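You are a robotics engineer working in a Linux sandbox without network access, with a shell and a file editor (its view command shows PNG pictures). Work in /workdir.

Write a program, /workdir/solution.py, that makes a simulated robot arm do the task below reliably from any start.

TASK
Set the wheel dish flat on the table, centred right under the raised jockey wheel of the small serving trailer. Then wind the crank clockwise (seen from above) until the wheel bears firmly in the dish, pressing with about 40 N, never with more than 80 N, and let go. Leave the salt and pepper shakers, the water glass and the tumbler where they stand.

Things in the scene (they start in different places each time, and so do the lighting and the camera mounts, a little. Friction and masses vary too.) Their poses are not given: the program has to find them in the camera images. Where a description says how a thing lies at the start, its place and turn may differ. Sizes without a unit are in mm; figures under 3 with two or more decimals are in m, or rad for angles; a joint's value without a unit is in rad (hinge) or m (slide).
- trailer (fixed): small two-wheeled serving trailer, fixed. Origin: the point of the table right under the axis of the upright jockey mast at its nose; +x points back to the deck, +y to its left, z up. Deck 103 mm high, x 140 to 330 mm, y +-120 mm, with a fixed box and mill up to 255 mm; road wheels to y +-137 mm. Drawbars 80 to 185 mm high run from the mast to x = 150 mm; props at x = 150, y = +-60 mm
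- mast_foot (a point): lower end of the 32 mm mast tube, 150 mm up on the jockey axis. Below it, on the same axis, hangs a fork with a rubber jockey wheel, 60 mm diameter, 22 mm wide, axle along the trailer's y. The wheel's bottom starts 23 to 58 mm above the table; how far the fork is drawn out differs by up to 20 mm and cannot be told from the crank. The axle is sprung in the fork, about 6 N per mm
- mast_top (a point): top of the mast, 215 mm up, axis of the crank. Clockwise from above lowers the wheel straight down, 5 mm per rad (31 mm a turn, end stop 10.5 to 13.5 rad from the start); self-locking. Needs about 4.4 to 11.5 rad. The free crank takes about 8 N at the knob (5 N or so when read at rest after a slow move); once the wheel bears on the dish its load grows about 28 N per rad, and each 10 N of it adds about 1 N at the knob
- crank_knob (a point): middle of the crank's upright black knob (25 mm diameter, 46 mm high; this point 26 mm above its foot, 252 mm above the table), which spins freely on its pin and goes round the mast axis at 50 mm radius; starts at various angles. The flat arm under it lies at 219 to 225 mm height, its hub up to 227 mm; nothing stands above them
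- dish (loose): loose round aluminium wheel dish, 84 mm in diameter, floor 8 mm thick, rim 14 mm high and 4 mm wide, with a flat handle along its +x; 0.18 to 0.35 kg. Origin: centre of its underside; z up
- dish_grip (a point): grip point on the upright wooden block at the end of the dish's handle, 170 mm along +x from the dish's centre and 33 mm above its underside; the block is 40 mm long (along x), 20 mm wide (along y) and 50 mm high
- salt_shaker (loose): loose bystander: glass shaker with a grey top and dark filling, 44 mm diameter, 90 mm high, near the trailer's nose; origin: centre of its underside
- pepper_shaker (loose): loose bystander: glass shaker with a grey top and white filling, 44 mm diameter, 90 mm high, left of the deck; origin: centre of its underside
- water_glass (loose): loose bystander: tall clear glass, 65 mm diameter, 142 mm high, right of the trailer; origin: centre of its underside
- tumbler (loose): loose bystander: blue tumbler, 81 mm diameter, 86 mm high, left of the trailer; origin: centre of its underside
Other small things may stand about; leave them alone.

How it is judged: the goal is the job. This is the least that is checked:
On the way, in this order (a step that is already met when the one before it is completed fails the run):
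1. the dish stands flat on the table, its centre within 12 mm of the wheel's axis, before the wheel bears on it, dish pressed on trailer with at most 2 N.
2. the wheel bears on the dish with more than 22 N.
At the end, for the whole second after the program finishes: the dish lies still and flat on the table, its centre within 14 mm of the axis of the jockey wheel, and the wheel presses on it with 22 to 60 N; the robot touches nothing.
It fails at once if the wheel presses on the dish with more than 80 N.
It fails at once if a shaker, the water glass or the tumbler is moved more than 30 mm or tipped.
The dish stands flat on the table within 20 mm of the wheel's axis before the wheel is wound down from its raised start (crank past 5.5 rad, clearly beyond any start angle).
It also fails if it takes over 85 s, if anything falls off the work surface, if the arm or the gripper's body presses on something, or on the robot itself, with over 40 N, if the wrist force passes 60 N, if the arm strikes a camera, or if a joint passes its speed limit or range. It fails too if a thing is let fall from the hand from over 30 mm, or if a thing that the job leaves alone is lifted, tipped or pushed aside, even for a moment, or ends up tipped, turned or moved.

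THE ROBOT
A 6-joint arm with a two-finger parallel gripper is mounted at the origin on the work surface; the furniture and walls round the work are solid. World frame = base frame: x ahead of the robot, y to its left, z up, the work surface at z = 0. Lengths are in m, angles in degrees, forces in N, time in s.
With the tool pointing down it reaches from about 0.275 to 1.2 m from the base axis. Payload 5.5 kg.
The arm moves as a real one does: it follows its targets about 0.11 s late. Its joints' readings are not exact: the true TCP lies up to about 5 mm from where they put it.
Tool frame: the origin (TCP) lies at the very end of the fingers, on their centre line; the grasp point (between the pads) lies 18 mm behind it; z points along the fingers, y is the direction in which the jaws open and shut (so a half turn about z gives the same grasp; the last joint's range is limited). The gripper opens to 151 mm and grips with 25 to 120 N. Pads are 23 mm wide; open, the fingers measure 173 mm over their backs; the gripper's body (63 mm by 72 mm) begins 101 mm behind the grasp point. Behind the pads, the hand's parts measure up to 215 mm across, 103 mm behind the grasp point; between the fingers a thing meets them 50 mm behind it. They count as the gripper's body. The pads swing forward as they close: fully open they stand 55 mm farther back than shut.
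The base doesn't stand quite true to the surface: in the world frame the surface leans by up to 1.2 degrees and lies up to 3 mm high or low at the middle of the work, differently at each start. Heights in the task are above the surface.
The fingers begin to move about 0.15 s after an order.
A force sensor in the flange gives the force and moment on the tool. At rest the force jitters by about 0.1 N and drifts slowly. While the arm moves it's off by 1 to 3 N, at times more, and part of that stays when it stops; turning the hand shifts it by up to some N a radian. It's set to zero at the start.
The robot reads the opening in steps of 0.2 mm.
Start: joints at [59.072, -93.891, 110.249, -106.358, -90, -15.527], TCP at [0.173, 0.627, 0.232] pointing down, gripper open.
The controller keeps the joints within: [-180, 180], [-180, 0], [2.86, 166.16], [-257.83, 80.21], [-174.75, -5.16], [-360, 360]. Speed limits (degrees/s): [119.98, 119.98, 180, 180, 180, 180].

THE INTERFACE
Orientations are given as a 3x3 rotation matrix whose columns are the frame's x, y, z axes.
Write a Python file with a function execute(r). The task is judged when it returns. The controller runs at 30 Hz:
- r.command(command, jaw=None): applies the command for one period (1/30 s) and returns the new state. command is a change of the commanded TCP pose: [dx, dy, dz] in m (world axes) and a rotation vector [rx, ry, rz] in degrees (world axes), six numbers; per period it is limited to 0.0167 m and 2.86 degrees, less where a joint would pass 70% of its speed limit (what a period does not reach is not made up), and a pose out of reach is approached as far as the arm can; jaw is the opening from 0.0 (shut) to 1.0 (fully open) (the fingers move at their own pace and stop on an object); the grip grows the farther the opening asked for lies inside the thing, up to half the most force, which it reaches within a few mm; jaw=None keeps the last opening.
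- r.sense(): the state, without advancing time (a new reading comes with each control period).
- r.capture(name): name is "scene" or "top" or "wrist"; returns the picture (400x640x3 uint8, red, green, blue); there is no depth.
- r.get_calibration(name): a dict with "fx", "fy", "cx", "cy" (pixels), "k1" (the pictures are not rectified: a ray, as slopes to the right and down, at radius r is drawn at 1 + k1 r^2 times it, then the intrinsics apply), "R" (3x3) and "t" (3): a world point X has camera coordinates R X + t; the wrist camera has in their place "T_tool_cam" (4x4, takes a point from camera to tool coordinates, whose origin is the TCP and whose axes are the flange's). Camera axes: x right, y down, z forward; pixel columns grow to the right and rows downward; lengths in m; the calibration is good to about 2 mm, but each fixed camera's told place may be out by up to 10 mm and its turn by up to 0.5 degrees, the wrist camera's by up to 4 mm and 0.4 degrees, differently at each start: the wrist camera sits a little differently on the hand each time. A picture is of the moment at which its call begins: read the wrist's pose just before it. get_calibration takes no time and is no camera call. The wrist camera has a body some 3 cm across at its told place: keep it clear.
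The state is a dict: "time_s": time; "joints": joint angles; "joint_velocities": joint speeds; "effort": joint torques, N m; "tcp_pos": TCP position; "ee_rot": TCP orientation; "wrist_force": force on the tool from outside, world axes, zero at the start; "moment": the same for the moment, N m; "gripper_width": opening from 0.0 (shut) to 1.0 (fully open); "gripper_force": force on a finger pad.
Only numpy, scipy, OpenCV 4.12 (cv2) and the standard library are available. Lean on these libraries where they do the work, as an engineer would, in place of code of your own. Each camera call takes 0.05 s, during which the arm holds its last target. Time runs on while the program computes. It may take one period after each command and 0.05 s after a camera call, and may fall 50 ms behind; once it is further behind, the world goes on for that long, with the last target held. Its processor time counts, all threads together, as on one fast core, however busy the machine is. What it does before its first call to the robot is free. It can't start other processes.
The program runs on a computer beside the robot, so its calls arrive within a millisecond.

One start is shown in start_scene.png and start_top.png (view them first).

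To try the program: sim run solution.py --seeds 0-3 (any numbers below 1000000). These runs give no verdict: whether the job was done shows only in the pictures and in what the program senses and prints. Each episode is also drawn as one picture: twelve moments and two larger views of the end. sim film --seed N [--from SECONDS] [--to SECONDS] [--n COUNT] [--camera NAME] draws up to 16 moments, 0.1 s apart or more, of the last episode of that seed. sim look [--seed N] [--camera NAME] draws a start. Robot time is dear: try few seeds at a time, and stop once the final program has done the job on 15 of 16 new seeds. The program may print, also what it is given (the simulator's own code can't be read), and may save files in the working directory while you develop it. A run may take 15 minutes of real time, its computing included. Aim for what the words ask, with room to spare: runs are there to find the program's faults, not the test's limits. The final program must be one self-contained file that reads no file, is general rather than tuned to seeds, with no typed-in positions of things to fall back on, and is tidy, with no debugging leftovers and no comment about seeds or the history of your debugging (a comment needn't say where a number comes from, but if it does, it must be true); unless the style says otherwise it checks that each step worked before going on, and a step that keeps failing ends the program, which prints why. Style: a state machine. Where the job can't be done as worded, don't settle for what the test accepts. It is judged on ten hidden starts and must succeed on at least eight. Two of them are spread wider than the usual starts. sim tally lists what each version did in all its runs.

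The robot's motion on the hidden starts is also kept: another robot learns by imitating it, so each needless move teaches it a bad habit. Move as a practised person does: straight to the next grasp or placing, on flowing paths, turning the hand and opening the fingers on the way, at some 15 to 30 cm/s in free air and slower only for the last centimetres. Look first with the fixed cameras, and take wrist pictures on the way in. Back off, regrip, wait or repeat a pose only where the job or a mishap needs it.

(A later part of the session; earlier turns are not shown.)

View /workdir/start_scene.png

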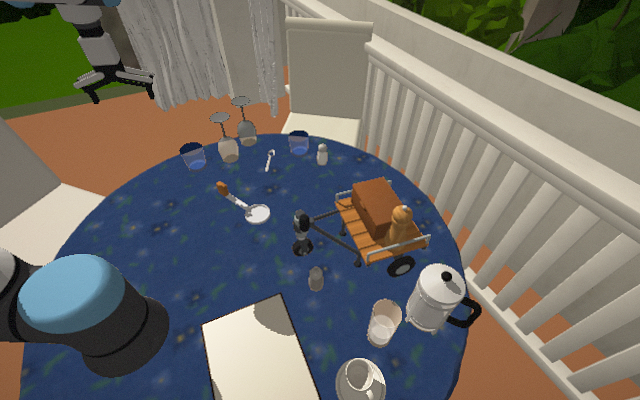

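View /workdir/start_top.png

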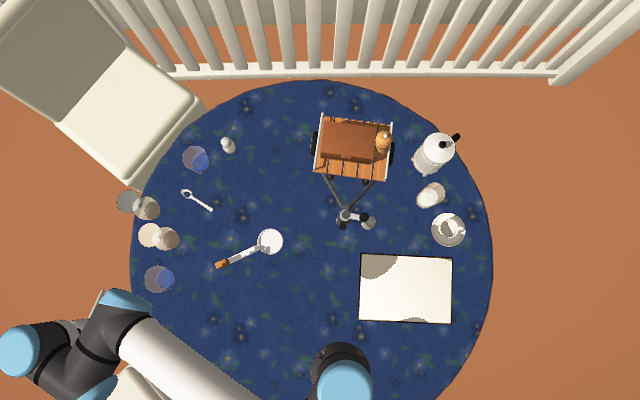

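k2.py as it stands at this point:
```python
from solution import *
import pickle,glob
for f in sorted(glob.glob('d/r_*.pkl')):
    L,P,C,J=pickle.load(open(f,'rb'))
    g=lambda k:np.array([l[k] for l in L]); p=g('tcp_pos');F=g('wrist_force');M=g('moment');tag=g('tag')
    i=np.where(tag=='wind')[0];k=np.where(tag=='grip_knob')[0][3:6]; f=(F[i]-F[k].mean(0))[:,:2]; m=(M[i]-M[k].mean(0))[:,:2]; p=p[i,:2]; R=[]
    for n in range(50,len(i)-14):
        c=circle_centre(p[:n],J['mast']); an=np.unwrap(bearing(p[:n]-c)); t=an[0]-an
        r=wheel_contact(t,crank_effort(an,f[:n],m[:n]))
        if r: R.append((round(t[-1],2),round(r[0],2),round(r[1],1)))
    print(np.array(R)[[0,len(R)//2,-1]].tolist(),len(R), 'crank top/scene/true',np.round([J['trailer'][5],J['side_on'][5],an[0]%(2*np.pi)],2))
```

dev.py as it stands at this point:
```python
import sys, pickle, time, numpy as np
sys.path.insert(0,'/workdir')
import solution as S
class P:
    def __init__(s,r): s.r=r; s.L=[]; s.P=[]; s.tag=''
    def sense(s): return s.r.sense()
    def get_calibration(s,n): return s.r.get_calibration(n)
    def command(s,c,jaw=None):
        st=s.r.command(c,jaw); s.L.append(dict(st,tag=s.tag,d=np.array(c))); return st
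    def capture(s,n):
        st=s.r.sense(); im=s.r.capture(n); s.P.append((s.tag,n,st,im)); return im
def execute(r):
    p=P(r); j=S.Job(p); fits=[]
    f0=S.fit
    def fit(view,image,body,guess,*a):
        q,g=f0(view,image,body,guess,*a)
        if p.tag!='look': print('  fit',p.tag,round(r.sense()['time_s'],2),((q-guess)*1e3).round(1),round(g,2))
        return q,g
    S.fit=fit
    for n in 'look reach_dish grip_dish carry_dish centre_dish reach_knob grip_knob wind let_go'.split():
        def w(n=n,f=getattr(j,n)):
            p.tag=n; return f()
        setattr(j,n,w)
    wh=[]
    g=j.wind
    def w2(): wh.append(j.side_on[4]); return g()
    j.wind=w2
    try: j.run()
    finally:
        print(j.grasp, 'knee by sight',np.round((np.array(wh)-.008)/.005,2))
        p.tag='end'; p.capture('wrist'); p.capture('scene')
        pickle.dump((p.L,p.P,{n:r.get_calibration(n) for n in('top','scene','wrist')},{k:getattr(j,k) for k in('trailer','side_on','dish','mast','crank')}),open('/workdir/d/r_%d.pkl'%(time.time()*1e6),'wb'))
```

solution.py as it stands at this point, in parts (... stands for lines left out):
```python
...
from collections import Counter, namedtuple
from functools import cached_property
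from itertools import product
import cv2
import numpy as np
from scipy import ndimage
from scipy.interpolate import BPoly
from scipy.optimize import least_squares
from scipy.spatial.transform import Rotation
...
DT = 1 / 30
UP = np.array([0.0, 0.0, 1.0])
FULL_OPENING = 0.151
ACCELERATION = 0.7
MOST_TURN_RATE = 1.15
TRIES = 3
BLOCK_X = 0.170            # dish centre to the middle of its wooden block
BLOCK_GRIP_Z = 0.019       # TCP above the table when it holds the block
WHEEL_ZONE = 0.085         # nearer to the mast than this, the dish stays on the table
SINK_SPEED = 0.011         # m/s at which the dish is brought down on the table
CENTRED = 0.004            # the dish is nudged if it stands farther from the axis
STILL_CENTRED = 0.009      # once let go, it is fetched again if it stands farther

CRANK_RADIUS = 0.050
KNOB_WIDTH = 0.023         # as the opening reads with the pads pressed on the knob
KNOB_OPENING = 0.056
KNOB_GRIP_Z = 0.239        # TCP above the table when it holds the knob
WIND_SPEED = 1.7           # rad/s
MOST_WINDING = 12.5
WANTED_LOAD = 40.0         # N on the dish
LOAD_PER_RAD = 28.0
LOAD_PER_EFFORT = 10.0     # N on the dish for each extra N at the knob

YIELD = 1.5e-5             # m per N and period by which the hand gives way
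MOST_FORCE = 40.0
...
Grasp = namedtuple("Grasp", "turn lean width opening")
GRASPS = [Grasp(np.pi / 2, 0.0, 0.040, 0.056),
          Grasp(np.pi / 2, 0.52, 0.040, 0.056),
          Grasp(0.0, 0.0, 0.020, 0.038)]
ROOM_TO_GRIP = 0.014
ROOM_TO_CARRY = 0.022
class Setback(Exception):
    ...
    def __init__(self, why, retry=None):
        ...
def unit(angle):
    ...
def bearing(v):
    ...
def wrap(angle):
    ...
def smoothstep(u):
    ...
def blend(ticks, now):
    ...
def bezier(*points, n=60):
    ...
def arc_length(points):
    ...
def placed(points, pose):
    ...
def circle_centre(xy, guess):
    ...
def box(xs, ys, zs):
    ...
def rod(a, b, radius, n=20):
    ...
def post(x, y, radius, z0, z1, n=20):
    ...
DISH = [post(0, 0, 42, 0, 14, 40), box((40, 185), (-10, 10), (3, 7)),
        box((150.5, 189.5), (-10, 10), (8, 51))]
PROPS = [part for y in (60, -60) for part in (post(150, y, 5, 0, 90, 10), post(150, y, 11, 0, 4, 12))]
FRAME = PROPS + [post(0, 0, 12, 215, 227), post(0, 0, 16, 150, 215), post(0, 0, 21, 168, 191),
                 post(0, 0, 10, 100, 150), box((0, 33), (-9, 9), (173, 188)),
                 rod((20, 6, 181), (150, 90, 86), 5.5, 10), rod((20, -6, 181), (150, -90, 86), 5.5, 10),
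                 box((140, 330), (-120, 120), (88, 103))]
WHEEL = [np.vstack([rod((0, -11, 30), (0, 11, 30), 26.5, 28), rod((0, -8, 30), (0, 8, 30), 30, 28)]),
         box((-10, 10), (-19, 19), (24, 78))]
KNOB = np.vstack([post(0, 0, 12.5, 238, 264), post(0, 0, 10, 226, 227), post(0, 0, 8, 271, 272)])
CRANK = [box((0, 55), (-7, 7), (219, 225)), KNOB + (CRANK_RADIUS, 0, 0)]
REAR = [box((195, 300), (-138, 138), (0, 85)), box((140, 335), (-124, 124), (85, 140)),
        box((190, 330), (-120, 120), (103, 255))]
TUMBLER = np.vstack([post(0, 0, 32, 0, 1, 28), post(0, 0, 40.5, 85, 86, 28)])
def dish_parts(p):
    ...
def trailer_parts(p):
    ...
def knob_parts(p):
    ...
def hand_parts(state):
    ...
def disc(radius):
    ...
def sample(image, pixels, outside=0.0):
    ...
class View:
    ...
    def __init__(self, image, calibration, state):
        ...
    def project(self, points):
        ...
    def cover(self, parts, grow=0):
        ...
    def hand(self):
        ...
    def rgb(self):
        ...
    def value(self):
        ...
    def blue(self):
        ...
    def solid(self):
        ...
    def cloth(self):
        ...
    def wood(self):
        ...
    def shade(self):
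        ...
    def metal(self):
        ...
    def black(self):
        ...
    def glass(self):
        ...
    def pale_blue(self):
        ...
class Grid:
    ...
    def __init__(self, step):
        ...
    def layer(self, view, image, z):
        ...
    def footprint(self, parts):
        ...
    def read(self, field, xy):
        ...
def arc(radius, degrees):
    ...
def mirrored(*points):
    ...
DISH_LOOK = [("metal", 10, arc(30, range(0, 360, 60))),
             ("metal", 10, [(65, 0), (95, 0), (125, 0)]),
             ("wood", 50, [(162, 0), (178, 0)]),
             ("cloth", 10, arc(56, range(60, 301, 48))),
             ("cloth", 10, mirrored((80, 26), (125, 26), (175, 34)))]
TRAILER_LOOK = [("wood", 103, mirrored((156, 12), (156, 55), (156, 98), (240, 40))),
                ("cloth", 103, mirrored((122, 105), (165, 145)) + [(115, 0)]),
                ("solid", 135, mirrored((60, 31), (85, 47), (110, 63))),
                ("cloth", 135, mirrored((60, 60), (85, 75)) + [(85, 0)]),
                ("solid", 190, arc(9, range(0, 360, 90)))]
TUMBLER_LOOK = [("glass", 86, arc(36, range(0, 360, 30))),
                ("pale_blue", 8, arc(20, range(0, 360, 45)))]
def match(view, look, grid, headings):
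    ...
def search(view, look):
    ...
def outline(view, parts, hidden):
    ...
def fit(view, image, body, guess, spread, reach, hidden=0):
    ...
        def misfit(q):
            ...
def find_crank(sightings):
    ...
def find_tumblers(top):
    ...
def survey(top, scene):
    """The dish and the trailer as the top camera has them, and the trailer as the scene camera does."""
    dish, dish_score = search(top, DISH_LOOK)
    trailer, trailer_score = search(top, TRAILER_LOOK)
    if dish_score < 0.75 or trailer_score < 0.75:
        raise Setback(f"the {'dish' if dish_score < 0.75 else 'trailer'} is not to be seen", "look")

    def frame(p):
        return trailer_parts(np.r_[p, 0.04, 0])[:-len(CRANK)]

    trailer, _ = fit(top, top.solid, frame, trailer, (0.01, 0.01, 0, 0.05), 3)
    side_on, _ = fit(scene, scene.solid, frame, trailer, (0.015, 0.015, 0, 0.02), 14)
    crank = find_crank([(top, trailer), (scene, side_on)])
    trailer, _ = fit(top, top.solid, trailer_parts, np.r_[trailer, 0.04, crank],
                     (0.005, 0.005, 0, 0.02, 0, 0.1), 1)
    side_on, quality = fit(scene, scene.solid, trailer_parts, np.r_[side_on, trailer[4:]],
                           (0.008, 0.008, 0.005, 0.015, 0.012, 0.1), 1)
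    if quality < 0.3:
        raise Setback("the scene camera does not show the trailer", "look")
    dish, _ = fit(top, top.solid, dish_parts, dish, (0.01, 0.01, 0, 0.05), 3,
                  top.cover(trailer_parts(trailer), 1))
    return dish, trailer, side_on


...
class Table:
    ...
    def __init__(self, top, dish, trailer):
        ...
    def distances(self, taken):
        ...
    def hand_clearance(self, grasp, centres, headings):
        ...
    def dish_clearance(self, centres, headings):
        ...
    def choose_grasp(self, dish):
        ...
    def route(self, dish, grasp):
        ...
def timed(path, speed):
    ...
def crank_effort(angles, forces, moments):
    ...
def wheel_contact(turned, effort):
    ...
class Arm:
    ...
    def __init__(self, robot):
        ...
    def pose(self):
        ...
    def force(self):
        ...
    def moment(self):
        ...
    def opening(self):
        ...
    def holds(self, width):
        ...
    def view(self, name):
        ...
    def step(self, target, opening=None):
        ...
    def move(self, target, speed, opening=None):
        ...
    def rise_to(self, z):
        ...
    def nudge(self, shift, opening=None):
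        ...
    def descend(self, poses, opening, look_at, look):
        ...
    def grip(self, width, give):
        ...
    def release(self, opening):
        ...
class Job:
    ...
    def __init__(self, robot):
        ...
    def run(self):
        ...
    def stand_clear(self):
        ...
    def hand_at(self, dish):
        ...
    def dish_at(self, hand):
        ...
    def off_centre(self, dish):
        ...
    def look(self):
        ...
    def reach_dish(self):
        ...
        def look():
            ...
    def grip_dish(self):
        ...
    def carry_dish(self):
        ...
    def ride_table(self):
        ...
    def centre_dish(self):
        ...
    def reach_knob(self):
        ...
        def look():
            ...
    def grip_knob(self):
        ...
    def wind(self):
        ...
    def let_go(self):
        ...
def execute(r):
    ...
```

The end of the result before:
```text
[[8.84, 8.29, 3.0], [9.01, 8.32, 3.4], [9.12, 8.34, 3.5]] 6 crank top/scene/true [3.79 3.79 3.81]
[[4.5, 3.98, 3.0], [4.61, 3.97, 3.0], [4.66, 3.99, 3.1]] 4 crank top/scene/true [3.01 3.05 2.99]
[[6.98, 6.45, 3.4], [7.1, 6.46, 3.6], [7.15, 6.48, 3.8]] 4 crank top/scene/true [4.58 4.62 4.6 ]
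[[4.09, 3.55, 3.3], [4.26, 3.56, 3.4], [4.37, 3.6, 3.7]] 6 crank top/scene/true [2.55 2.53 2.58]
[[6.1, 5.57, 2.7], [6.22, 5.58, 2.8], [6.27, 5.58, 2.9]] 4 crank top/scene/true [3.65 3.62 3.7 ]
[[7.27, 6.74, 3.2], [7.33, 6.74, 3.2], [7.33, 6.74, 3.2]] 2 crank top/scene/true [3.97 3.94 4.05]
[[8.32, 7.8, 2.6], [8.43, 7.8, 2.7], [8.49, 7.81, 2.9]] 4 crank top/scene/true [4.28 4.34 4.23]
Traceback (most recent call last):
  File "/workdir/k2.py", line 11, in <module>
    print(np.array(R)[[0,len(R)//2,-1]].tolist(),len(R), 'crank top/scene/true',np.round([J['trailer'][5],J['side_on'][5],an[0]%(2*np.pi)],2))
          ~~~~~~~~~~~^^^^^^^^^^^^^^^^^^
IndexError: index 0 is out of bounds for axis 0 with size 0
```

```bash
cd /workdir; sed -i 's/len(i)-14/len(i)-6/' k2.py; python3 k2.py | tail -1; sed -n '/^# -* the arm/,$p' solution.py; awk 'length>105' solution.py | wc -l; python3 -m pyflakes solution.py 2>&1 | head
```

```text
[[6.69, 6.16, 2.7], [6.69, 6.16, 2.7], [6.69, 6.16, 2.7]] 1 crank top/scene/true [3.24 3.26 3.31]
# ---------------------------------------------------------------- the arm

class Arm:
    """The robot, commanded by hand poses (x, y, z, yaw, lean from pointing straight down)."""

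    def __init__(self, robot):
        self.robot = robot
        self.state = robot.sense()
        self.target = self.pose
        self.rotation = self.state["ee_rot"]
        self.force_zero, self.moment_zero = np.zeros(3), np.zeros(3)

    @property
    def pose(self):
        x_axis = self.state["ee_rot"][:, 0]
        return np.r_[self.state["tcp_pos"], bearing(x_axis), -np.arcsin(x_axis[2])]

    @property
    def force(self):
        return self.state["wrist_force"] - self.force_zero

    @property
    def moment(self):
        return self.state["moment"] - self.moment_zero

    @property
    def opening(self):
        return self.state["gripper_width"] * FULL_OPENING

    def holds(self, width):
        return self.state["gripper_force"] > 20 and abs(self.opening - width) < 0.007

    def view(self, name):
        state = self.robot.sense()
        return View(self.robot.capture(name), self.robot.get_calibration(name), state)

    def step(self, target, opening=None):
        rotation = Rotation.from_euler("xyz", (np.pi, target[4], target[3])).as_matrix()
        turn = Rotation.from_matrix(rotation @ self.rotation.T).as_rotvec(degrees=True)
        self.state = self.robot.command(np.r_[target[:3] - self.target[:3], turn],
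                                        None if opening is None else opening / FULL_OPENING)
        self.target, self.rotation = np.array(target), rotation

    def move(self, target, speed, opening=None):
        for pose in timed(np.linspace(self.target, target, 40), speed):
            self.step(pose, opening)

    def rise_to(self, z):
        if self.target[2] < z:
            self.move(np.r_[self.target[:2], z, self.target[3:]], 0.2)

    def nudge(self, shift, opening=None):
        self.step(self.target + np.r_[shift, 0, 0], opening)

    def descend(self, poses, opening, look_at, look):
        """Follow poses that end in a descent round a thing; False if that fails.

        On coming down through the first height in `look_at`, `look` gives a correction of the
        end pose, which is blended in; if it gives None it is asked again at the next height.
        """
        poses, heights = poses.copy(), list(look_at)
        ticks, apex = np.arange(len(poses)), np.argmax(poses[:, 2])
        correction, free_force = None, None
        for k in ticks:
            self.step(poses[k], opening)
            if correction is not None:
                if self.force[2] - free_force > 10:
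                    return False
            elif k > apex and self.pose[2] < heights[0]:
                correction, free_force = look(), self.force[2]
                heights.pop(0)
                if correction is not None:
                    poses += blend(ticks, k)[:, None] * correction
                elif not heights:
                    return False
        return correction is not None

    def grip(self, width, give):
        """Zero the sensor, then close gently on a thing, giving way along the axes in `give`."""
        readings = []
        for _ in range(6):
            self.step(self.target, width + 0.012)
            readings.append(np.r_[self.state["wrist_force"], self.state["moment"]])
        self.force_zero, self.moment_zero = np.split(np.mean(readings[-3:], 0), 2)
        asked, firm = width + 0.012, 0
        for _ in range(60):
            pushed = np.linalg.norm(self.force[:2]) > 5
            asked = max(asked - (0.0005 if pushed else 0.0016), 0.0)
            self.nudge(np.clip(YIELD * self.force * give, -0.001, 0.001), asked)
            firm = firm + 1 if self.state["gripper_force"] > 45 else 0
            if firm >= 4:
                break
        self.step(self.target, 0.0)
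        return self.holds(width)

    def release(self, opening):
        for _ in range(30):
            self.step(self.target, opening)
            if self.opening > opening - 0.006 and self.state["gripper_force"] < 1:
                return
        raise Setback("the fingers do not open")


# ---------------------------------------------------------------- the job

class Job:
    """The state machine: each state does one step, checks it and names the next state."""

    def __init__(self, robot):
        self.arm = Arm(robot)
        self.table = None          # room round the things, in the top camera's frame
        self.trailer = None        # the trailer in the top camera's frame
        self.side_on = None        # the trailer in the scene camera's frame
        self.dish = None           # the dish in the arm's frame
        self.mast = None           # the wheel's axis in the arm's frame
        self.crank = None          # world bearing of the crank
        self.grasp = None
        self.route = None

    def run(self):
        state, setbacks = "look", Counter()
        while state != "done":
            try:
                state = getattr(self, state)()
            except Setback as setback:
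                setbacks[state] += 1
                if setback.retry is None or setbacks[state] >= TRIES:
                    print(f"Giving up in {state}: {setback}")
                    self.stand_clear()
                    return
                print(f"Setback in {state}: {setback}")
                state = setback.retry
        print(f"Done after {self.arm.state['time_s']:.1f} s")

    def stand_clear(self):
        arm = self.arm
        if arm.state["gripper_force"] > 1:
            opening = arm.opening + 0.016
            for _ in range(12):
                arm.step(arm.target, opening)
            arm.rise_to(arm.target[2] + 0.06)

    # -- the dish

    def hand_at(self, dish):
        """The hand's pose when it holds the dish at this pose."""
        turn, lean = self.grasp.turn, self.grasp.lean
        tip = np.r_[(BLOCK_X, 0) - 0.018 * np.tan(lean) * unit(turn), BLOCK_GRIP_Z]
        return np.r_[placed(tip, dish), dish[3] + turn, lean]

    def dish_at(self, hand):
        heading = hand[3] - self.grasp.turn
        return np.r_[hand[:3] - self.hand_at(np.r_[0, 0, 0, heading])[:3], heading]

    def off_centre(self, dish):
        """From the wheel's axis to the dish, which is at about this pose; None if not seen."""
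        scene = self.arm.view("scene")
        guess = np.r_[dish[:2] - self.mast + self.side_on[:2], self.side_on[2], dish[3]]
        seen, quality = fit(scene, scene.solid, lambda p: dish_parts(p)[:2], guess,
                            (0.008, 0.008, 0, 0.01), 4, scene.cover(trailer_parts(self.side_on), 2))
        return seen[:2] - self.side_on[:2] if quality > 0.4 else None

    def look(self):
        top, scene = self.arm.view("top"), self.arm.view("scene")
        self.dish, self.trailer, self.side_on = survey(top, scene)
        self.crank = (self.trailer[5] + self.side_on[5]) / 2
        self.table = Table(top, self.dish, self.trailer)
        self.grasp = self.table.choose_grasp(self.dish)
        self.route = self.table.route(self.dish, self.grasp)
        return "reach_dish"

    def reach_dish(self):
        arm = self.arm
        arm.rise_to(0.22)
        start, goal = arm.target, self.hand_at(self.dish)
        goal[3] = start[3] + wrap(goal[3] - start[3])
        start_xy, goal_xy = start[:2], goal[:2]
        curve = bezier(start[:3], np.r_[(start_xy + goal_xy) / 2, start[2] + 0.02],
                       np.r_[goal_xy, start[2] + 0.02], np.r_[goal_xy, 0.14])
        along = arc_length(curve)
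        turned = np.minimum(along / along[-1] / 0.85, 1)[:, None] * (goal[3:] - start[3:])
        path = np.c_[curve, start[3:] + turned]
        path = np.vstack([path, np.linspace(path[-1], goal, 40)[1:]])

        def look():
            wrist = arm.view("wrist")
            seen, quality = fit(wrist, wrist.solid, dish_parts, self.dish,
                                (0.012, 0.012, 0.004, 0.015), 30, wrist.hand)
            if quality < 0.45:
                return None
            correction = self.hand_at(seen) - self.hand_at(self.dish)
            self.dish = seen
            return correction

        speed = np.interp(path[:, 2] - goal[2], (0.005, 0.05, 0.16, 0.21), (0.05, 0.13, 0.18, 0.3))
        if not arm.descend(timed(path, speed), self.grasp.opening, (0.19, 0.15, 0.12), look):
            raise Setback("the fingers could not be brought round the block", "reach_dish")
        return "grip_dish"

    def grip_dish(self):
        if not self.arm.grip(self.grasp.width, UP):
            self.arm.release(self.grasp.opening)
            raise Setback("the block is not between the fingers", "reach_dish")
        self.dish = self.dish_at(self.arm.target)
        if self.mast is not None:
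            return "centre_dish"
        self.mast = self.trailer[:2] + self.dish[:2] - self.route[0][0]
        return "carry_dish"

    def carry_dish(self):
        """Lift the dish a little, touch down short of the wheel and slide it under."""
        arm = self.arm
        centres, headings = self.route
        path = self.dish + np.c_[centres - centres[0], np.zeros(len(centres)), headings - headings[0]]
        far = np.linalg.norm(path[:, :2] - self.mast, axis=1)
        speed = np.interp(far, (0.02, WHEEL_ZONE, WHEEL_ZONE + 0.08), (0.05, 0.065, 0.2))
        poses = timed(np.array([self.hand_at(dish) for dish in path]), speed)
        far = np.array([np.linalg.norm(self.dish_at(pose)[:2] - self.mast) for pose in poses])
        ticks = np.arange(len(poses))
        gate = np.argmax(far < WHEEL_ZONE)
        glide = poses[0, 2] + np.minimum(0.012, SINK_SPEED * DT * (gate - 6 - ticks))
        landed = glide[0] < poses[0, 2] + 0.004      # too short a way to be worth lifting
        k, pace, z = 0.0, 1.0, arm.target[2]
        correction, free_force = None, arm.force[:2]
        while k < ticks[-1]:
            waiting = not landed and k > gate
            pace = np.clip(pace + (-0.2 if waiting else 0.2), 0, 1)
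            k = min(k + pace, ticks[-1])
            if landed:
                z += self.ride_table()
            elif k > 10 and arm.force[2] > 3:
                landed, z = True, arm.pose[2]
            else:
                z = z - SINK_SPEED * DT if waiting else min(z + 0.002, glide[int(k)])
                if z < poses[0, 2] - 0.02:
                    raise Setback("the table is not felt under the dish")
            pose = np.array([np.interp(k, ticks, column) for column in poses.T])
            arm.step(np.r_[pose[:2], z, pose[3:]])
            if not arm.holds(self.grasp.width):
                raise Setback("the dish has slipped from the fingers")
            # Turning the hand shifts the sensor's zero, so only a quick change counts as a knock.
            free_force = free_force + 0.05 * (arm.force[:2] - free_force)
            if np.linalg.norm(arm.force[:2] - free_force) > 15 or np.linalg.norm(arm.force) > MOST_FORCE:
                raise Setback("the dish has run into something")
            if correction is None and far[int(k)] < 0.035:
                dish = self.dish_at(arm.pose)
                off = self.off_centre(dish)
                correction = np.zeros(2) if off is None else dish[:2] - off - self.mast
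                self.mast = self.mast + correction
                poses[:, :2] += blend(ticks, k)[:, None] * correction
        return "centre_dish"

    def ride_table(self):
        """The change of height that keeps the held dish resting lightly on the table."""
        return np.clip(YIELD * (self.arm.force[2] - 1.0), -0.0005, 0.0005)

    def centre_dish(self):
        arm = self.arm
        for _ in range(3):
            arm.nudge(self.ride_table() * UP)
        self.dish = self.dish_at(arm.pose)
        off = self.off_centre(self.dish)
        if off is None:
            raise Setback("the dish is not to be seen under the wheel", "centre_dish")
        self.mast = self.dish[:2] - off
        if np.linalg.norm(off) > CENTRED:
            for pose in timed(np.linspace(arm.target, arm.target - np.r_[off, 0, 0, 0], 10), 0.03):
                arm.step(np.r_[pose[:2], arm.target[2] + self.ride_table(), pose[3:]])
            raise Setback(f"the dish stood {1000 * np.linalg.norm(off):.0f} mm off the axis", "centre_dish")
        print(f"Dish set down {1000 * np.linalg.norm(off):.1f} mm from the wheel's axis")
        arm.release(self.grasp.opening)
        return "reach_knob"

    # -- the crank

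    def reach_knob(self):
        arm = self.arm
        start, floor = arm.target, self.dish[2]
        knob = np.r_[self.mast + CRANK_RADIUS * unit(self.crank), floor]
        goal = knob + KNOB_GRIP_Z * UP
        clear = np.r_[start[:2], max(start[2] + 0.01, floor + 0.12)]
        over = knob + 0.29 * UP
        lift = np.linspace(start[:3], clear, 20, endpoint=False)
        curve = bezier(clear, np.r_[start[:2], floor + 0.39], knob + 0.38 * UP, over)
        path = np.vstack([lift, curve, np.linspace(over, goal, 20)[1:]])
        speed = np.interp(np.linalg.norm(path - goal, axis=1), (0.005, 0.04, 0.1, 0.16),
                          (0.05, 0.09, 0.15, 0.28))
        lean = start[4] * (1 - smoothstep((np.arange(len(path)) - len(lift)) / 35))
        poses = timed(np.c_[path, np.full(len(path), start[3]), lean], speed)
        rising = np.argmax(poses[:, 2] > floor + 0.13)
        for pose in poses[:rising]:
            arm.step(pose)

        def look():
            wrist = arm.view("wrist")
            seen, quality = fit(wrist, wrist.black, knob_parts, knob, (0.008, 0.008, 0), 14, wrist.hand)
            if quality > 0.4:
                return np.r_[seen - knob, 0, 0]
            crank = find_crank([(wrist, np.r_[self.mast, floor, self.trailer[3]]),
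                                (arm.view("scene"), self.side_on)])
            if abs(wrap(crank - self.crank)) < 0.25:
                return np.zeros(5)
            self.crank = crank
            return None

        if not arm.descend(poses[rising:], KNOB_OPENING, [floor + 0.335], look):
            arm.rise_to(floor + 0.31)
            raise Setback("the fingers could not be brought round the knob", "reach_knob")
        return "grip_knob"

    def grip_knob(self):
        arm, clear = self.arm, self.dish[2] + 0.31
        off = self.off_centre(self.dish)
        if off is not None and np.linalg.norm(off) > STILL_CENTRED:
            self.dish[:2] = self.mast + off
            arm.rise_to(clear)
            raise Setback("the dish has moved since it was let go", "reach_dish")
        if not arm.grip(KNOB_WIDTH, np.ones(3)):
            arm.release(KNOB_OPENING)
            arm.rise_to(clear)
            raise Setback("the knob is not between the fingers", "reach_knob")
        return "wind"

    def wind(self):
        """Wind until the effort starts to climb, and on by the turn that gives the wanted load."""
        arm = self.arm
        angle, z, yaw = self.crank, arm.target[2], arm.target[3]
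        centre = arm.target[:2] - CRANK_RADIUS * unit(angle)
        log, speed, left, contact = [], 0.0, np.inf, None
        while left > 0.01:
            speed = min(speed + 5 * DT, WIND_SPEED, np.sqrt(2 * 4 * left))
            angle -= min(speed * DT, left)
            # A pull along the crank's arm means the circle lies wrong: shift it until it eases.
            out = bearing(arm.pose[:2] - centre)
            give = np.clip(YIELD * arm.force[:2] @ unit(out), -0.0005, 0.0005)
            centre = centre + give * (unit(out) + 0.4 * unit(out - np.pi / 2))
            z += YIELD * arm.force[2]
            arm.step(np.r_[centre + CRANK_RADIUS * unit(angle), z, yaw, 0])
            if not arm.holds(KNOB_WIDTH):
                raise Setback("the knob has slipped from the fingers")
            if np.linalg.norm(arm.force) > MOST_FORCE:
                raise Setback("the crank is stuck")
            log.append(np.r_[arm.pose[:2], arm.force[:2], arm.moment[:2]])
            if self.crank - angle < 2.5:
                continue
            places, forces, moments = np.split(np.array(log), 3, axis=1)
            axis = circle_centre(places, centre)
            angles = np.unwrap(bearing(places - axis))
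            turned = angles[0] - angles
            effort = crank_effort(angles, forces, moments)
            if speed == WIND_SPEED:      # slowing down eases the effort and would mislead the fit
                contact = wheel_contact(turned, effort)
            if contact:
                knee, slope = contact
                # Two estimates of the load's growth: the spring's, and what the effort shows.
                rate = LOAD_PER_RAD ** 0.65 * (LOAD_PER_EFFORT * slope) ** 0.35
                lead = wrap(angles[-1] - bearing(arm.target[:2] - axis))
                left = max(knee + WANTED_LOAD / rate - turned[-1] - lead, 0.0)
            elif effort[-1] > np.median(effort) + 1.3 * WANTED_LOAD / LOAD_PER_EFFORT:
                raise Setback("the crank has gone stiff with no clear point of contact")
            elif turned[-1] > MOST_WINDING:
                raise Setback("the wheel does not come to bear on the dish")
        for _ in range(3):
            arm.step(arm.target)
        turn = turned[-1] + wrap(angles[-1] - bearing(arm.pose[:2] - axis))
        print(f"Wheel met the dish after {knee:.2f} rad; wound on {turn - knee:.2f} rad at "
              f"{slope:.1f} N/rad, for about {rate * (turn - knee):.0f} N")
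        return "let_go"

    def let_go(self):
        self.arm.release(KNOB_OPENING)
        self.arm.rise_to(self.dish[2] + 0.32)
        self.side_on[4] = 0.008      # the wheel now stands on the dish's floor
        off = self.off_centre(self.dish)
        if off is not None and np.linalg.norm(off) > STILL_CENTRED:
            raise Setback(f"the dish has ended up {1000 * np.linalg.norm(off):.0f} mm off the axis")
        return "done"


def execute(r):
    Job(r).run()
2
```

```bash
cd /workdir; cat > e5.py <<'E'
exec(open('ed.py').read())
rep('self.step(self.target, width + 0.012)','self.step(self.target, asked)')
rep('        readings = []\n','        readings, asked, firm = [], width + 0.016, 0\n')
rep('        asked, firm = width + 0.012, 0\n','')
rep("        self.dish = None           #","        self.screened = None       # scene camera pixels in which something hides the table\n        self.dish = None           #")
rep('''(0.008, 0.008, 0, 0.01), 4, scene.cover(trailer_parts(self.side_on), 2))''','''(0.008, 0.008, 0, 0.01), 4,
                            self.screened | scene.cover(trailer_parts(self.side_on), 2))''')
rep('''        self.crank = (self.trailer[5] + self.side_on[5]) / 2
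''','''        self.crank = (self.trailer[5] + self.side_on[5]) / 2
        dish_there = scene.cover(dish_parts(self.dish + self.side_on[:4] - self.trailer[:4]), 3)
        things = cv2.morphologyEx(np.uint8(scene.solid > 0.5) & (1 - dish_there), cv2.MORPH_OPEN, disc(2))
        self.screened = cv2.dilate(things, disc(1))
''')
between('''        if off is None:
            raise Setback("the dish is not to be seen''','        self.mast = self.dish[:2] - off','''        if off is None:
            print("The scene camera's view of the dish is blocked; going by the earlier pictures")
            off = self.dish[:2] - self.mast
''')
rep('''            raise Setback(f"the dish stood {1000 * np.linalg.norm(off):.0f} mm off the axis", "centre_dish")''','''            raise Setback(f"the dish stood {1000 * np.linalg.norm(off):.0f} mm off the axis",
                          "centre_dish")''')
rep('''        self.table = Table(top, self.dish, self.trailer)
        self.grasp = self.table.choose_grasp(self.dish)
        self.route = self.table.route(self.dish, self.grasp)
''','''        table = Table(top, self.dish, self.trailer)
        self.grasp = table.choose_grasp(self.dish)
        self.route = table.route(self.dish, self.grasp)
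''')
rep("        self.table = None          # room round the things, in the top camera's frame\n","")
rep("        self.route = None\n","        self.route = None          # the dish's centres and headings, in the top camera's frame\n")
between('    def move(self','    def nudge(','''    def rise_to(self, z):
        if self.target[2] < z:
            goal = np.r_[self.target[:2], z, self.target[3:]]
            for pose in timed(np.linspace(self.target, goal, 40), 0.2):
                self.step(pose)

''')
rep('''        if self.mast is not None:
            return "centre_dish"''','''        if self.mast is not None:        # fetched again from under the wheel
            return "centre_dish"''')
rep('''            speed = min(speed + 5 * DT, WIND_SPEED, np.sqrt(2 * 4 * left))''','''            speed = min(speed + WIND_RAMP * DT, WIND_SPEED, np.sqrt(2 * WIND_RAMP * left))''')
rep('MOST_WINDING = 12.5','WIND_RAMP = 4.5            # rad/s^2\nMOST_WINDING = 12.5')
rep('''    """The dish and the trailer as the top camera has them, and the trailer as the scene camera does."""''','''    """The dish and trailer as the top camera has them, and the trailer as the scene camera does."""''')
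rep('things = cv2.morphologyEx(np.uint8(scene.solid > 0.5) & (1 - dish_there), cv2.MORPH_OPEN, disc(2))\n        self.screened = cv2.dilate(things, disc(1))','things = np.uint8(scene.solid > 0.5) & (1 - dish_there)\n        self.screened = cv2.dilate(cv2.morphologyEx(things, cv2.MORPH_OPEN, disc(2)), disc(1))')
open('solution.py','w').write(s)
E
python3 e5.py
cat > inj.py <<'E'
import sys, numpy as np
sys.path.insert(0,'/workdir')
import solution as S
def execute(r):
    j=S.Job(r); look=j.look; gk=j.grip_knob; cd=j.centre_dish; n={'c':0}
    def l():
        s=look(); j.crank+=1.2; return s
    def c():
        n['c']+=1
        if n['c']==1:
            for _ in range(15): j.arm.nudge(np.array([.0007,0,0]))
            for _ in range(4): j.arm.nudge(np.zeros(3))
            j.dish=j.dish_at(j.arm.pose); j.arm.release(j.grasp.opening); return 'reach_knob'
        return cd()
    j.look=l; j.centre_dish=c; j.run()
E
sim run inj.py --seeds 5; sim run dev.py --seeds 20;  sim run dev.py --seeds 12
```

```text
seed 5: ran (29.78 s, 0.25 s of it while the program computed)
  peaks (forces smoothed over 0.04 s; joint_speed as a share of its limit): {'wrist_N': 14.16, 'joint_speed': 0.37}
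  printed:
    Setback in reach_knob: the fingers could not be brought round the knob
    Setback in grip_knob: the dish has moved since it was let go
    Setback in centre_dish: the dish stood 12 mm off the axis
    Dish set down 0.2 mm from the wheel's axis
    Wheel met the dish after 5.93 rad; wound on 1.32 rad at 3.3 N/rad, for about 39 N
    Done after 28.4 s
seed 5 drawn, picture: /workdir/pics/film_34_5.png
1 run
seed 20: ran (20.43 s, 0.23 s of it while the program computed)
  peaks (forces smoothed over 0.04 s; joint_speed as a share of its limit): {'wrist_N': 13.77, 'joint_speed': 0.46}
  printed:
      fit reach_dish 2.65 [10.9  8.2  1.1  9.2] 0.94
      fit carry_dish 7.47 [5.6 1.2 0.  3.5] 0.9
      fit centre_dish 8.52 [0.6 0.5 0.  4.4] 0.9
    Dish set down 0.9 mm from the wheel's axis
      fit reach_knob 10.9 [-3.5 -2.1  0. ] 0.85
      fit grip_knob 12.12 [-0.1  0.   0.   4.3] 0.9
    Wheel met the dish after 6.18 rad; wound on 1.34 rad at 3.2 N/rad, for about 39 N
      fit let_go 19.03 [-0.1 -0.   0.   4.4] 0.9
    Done after 19.0 s
    Grasp(turn=1.5707963267948966, lean=0.0, width=0.04, opening=0.056) knee by sight [6.12]
seed 20 drawn, picture: /workdir/pics/film_35_20.png
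1 run
seed 12: ran (18.53 s, 0.23 s of it while the program computed)
  peaks (forces smoothed over 0.04 s; joint_speed as a share of its limit): {'wrist_N': 15.18, 'joint_speed': 0.24}
  printed:
      fit reach_dish 2.78 [ 1.4 -6.4 11.   1.7] 0.9
      fit carry_dish 6.83 [0.1 1.6 0.  8.2] 1.0
      fit centre_dish 7.82 [1.8 1.1 0.  0.1] 1.0
    Dish set down 2.2 mm from the wheel's axis
      fit reach_knob 10.2 [2.3 6.5 0. ] 1.0
      fit grip_knob 11.42 [ 0.2 -0.1  0.   0.1] 1.0
    Wheel met the dish after 3.91 rad; wound on 1.37 rad at 2.9 N/rad, for about 39 N
      fit let_go 17.13 [-0.2 -0.9  0.   2.8] 0.97
    Done after 17.1 s
    Grasp(turn=0.0, lean=0.0, width=0.02, opening=0.038) knee by sight [3.48]
seed 12 drawn, picture: /workdir/pics/film_36_12.png
1 run
```

```bash
cd /workdir; cat > e6.py <<'E'
exec(open('ed.py').read())
rep('''            correction = self.hand_at(seen)''','''            seen[2] *= 0.6      # one picture gives the table's height only roughly: stay nearer zero
            correction = self.hand_at(seen)''')
open('solution.py','w').write(s)
E
python3 e6.py; sim run solution.py --seeds 1000-1007
```

```text
seed 1000: ran (19.34 s, 0.24 s of it while the program computed)
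  peaks (forces smoothed over 0.04 s; joint_speed as a share of its limit): {'wrist_N': 15.44, 'joint_speed': 0.45}
  printed:
    Dish set down 2.2 mm from the wheel's axis
    Wheel met the dish after 4.90 rad; wound on 1.31 rad at 3.3 N/rad, for about 39 N
    Done after 18.0 s
seed 1001: ran (22.04 s, 0.24 s of it while the program computed)
  peaks (forces smoothed over 0.04 s; joint_speed as a share of its limit): {'wrist_N': 12.71, 'joint_speed': 0.49}
  printed:
    Dish set down 0.7 mm from the wheel's axis
    Wheel met the dish after 8.88 rad; wound on 1.29 rad at 3.4 N/rad, for about 39 N
    Done after 20.7 s
seed 1002: ran (19.43 s, 0.2 s of it while the program computed)
  peaks (forces smoothed over 0.04 s; joint_speed as a share of its limit): {'wrist_N': 12.77, 'joint_speed': 0.4}
  printed:
    Dish set down 0.7 mm from the wheel's axis
    Wheel met the dish after 5.93 rad; wound on 1.36 rad at 3.0 N/rad, for about 39 N
    Done after 18.1 s
seed 1003: ran (19.4 s, 0.23 s of it while the program computed)
  peaks (forces smoothed over 0.04 s; joint_speed as a share of its limit): {'wrist_N': 13.5, 'joint_speed': 0.46}
  printed:
    Dish set down 0.9 mm from the wheel's axis
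    Wheel met the dish after 4.27 rad; wound on 1.26 rad at 3.7 N/rad, for about 39 N
    Done after 18.1 s
seed 1004: ran (19.7 s, 0.27 s of it while the program computed)
  peaks (forces smoothed over 0.04 s; joint_speed as a share of its limit): {'wrist_N': 13.73, 'joint_speed': 0.5}
  printed:
    Dish set down 0.9 mm from the wheel's axis
    Wheel met the dish after 5.93 rad; wound on 1.29 rad at 3.4 N/rad, for about 39 N
    Done after 18.4 s
seed 1005: ran (20.31 s, 0.24 s of it while the program computed)
  peaks (forces smoothed over 0.04 s; joint_speed as a share of its limit): {'wrist_N': 12.96, 'joint_speed': 0.49}
  printed:
    Dish set down 2.4 mm from the wheel's axis
    Wheel met the dish after 6.59 rad; wound on 1.36 rad at 3.0 N/rad, for about 39 N
    Done after 19.0 s
seed 1006: ran (20.13 s, 0.23 s of it while the program computed)
  peaks (forces smoothed over 0.04 s; joint_speed as a share of its limit): {'wrist_N': 13.27, 'joint_speed': 0.47}
  printed:
    Dish set down 0.9 mm from the wheel's axis
    Wheel met the dish after 6.12 rad; wound on 1.32 rad at 3.2 N/rad, for about 39 N
    Done after 18.8 s
seed 1007: ran (21.07 s, 0.2 s of it while the program computed)
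  peaks (forces smoothed over 0.04 s; joint_speed as a share of its limit): {'wrist_N': 24.13, 'joint_speed': 0.45}
  printed:
    Dish set down 0.3 mm from the wheel's axis
    Wheel met the dish after 8.82 rad; wound on 1.30 rad at 3.4 N/rad, for about 39 N
    Done after 19.7 s
seed 1000 drawn, picture: /workdir/pics/film_44_1000.png
seed 1001 drawn, picture: /workdir/pics/film_44_1001.png
seed 1002 drawn, picture: /workdir/pics/film_44_1002.png
seed 1003 drawn, picture: /workdir/pics/film_44_1003.png
seed 1004 drawn, picture: /workdir/pics/film_44_1004.png
seed 1005 drawn, picture: /workdir/pics/film_44_1005.png
seed 1006 drawn, picture: /workdir/pics/film_44_1006.png
seed 1007 drawn, picture: /workdir/pics/film_44_1007.png
8 run
```

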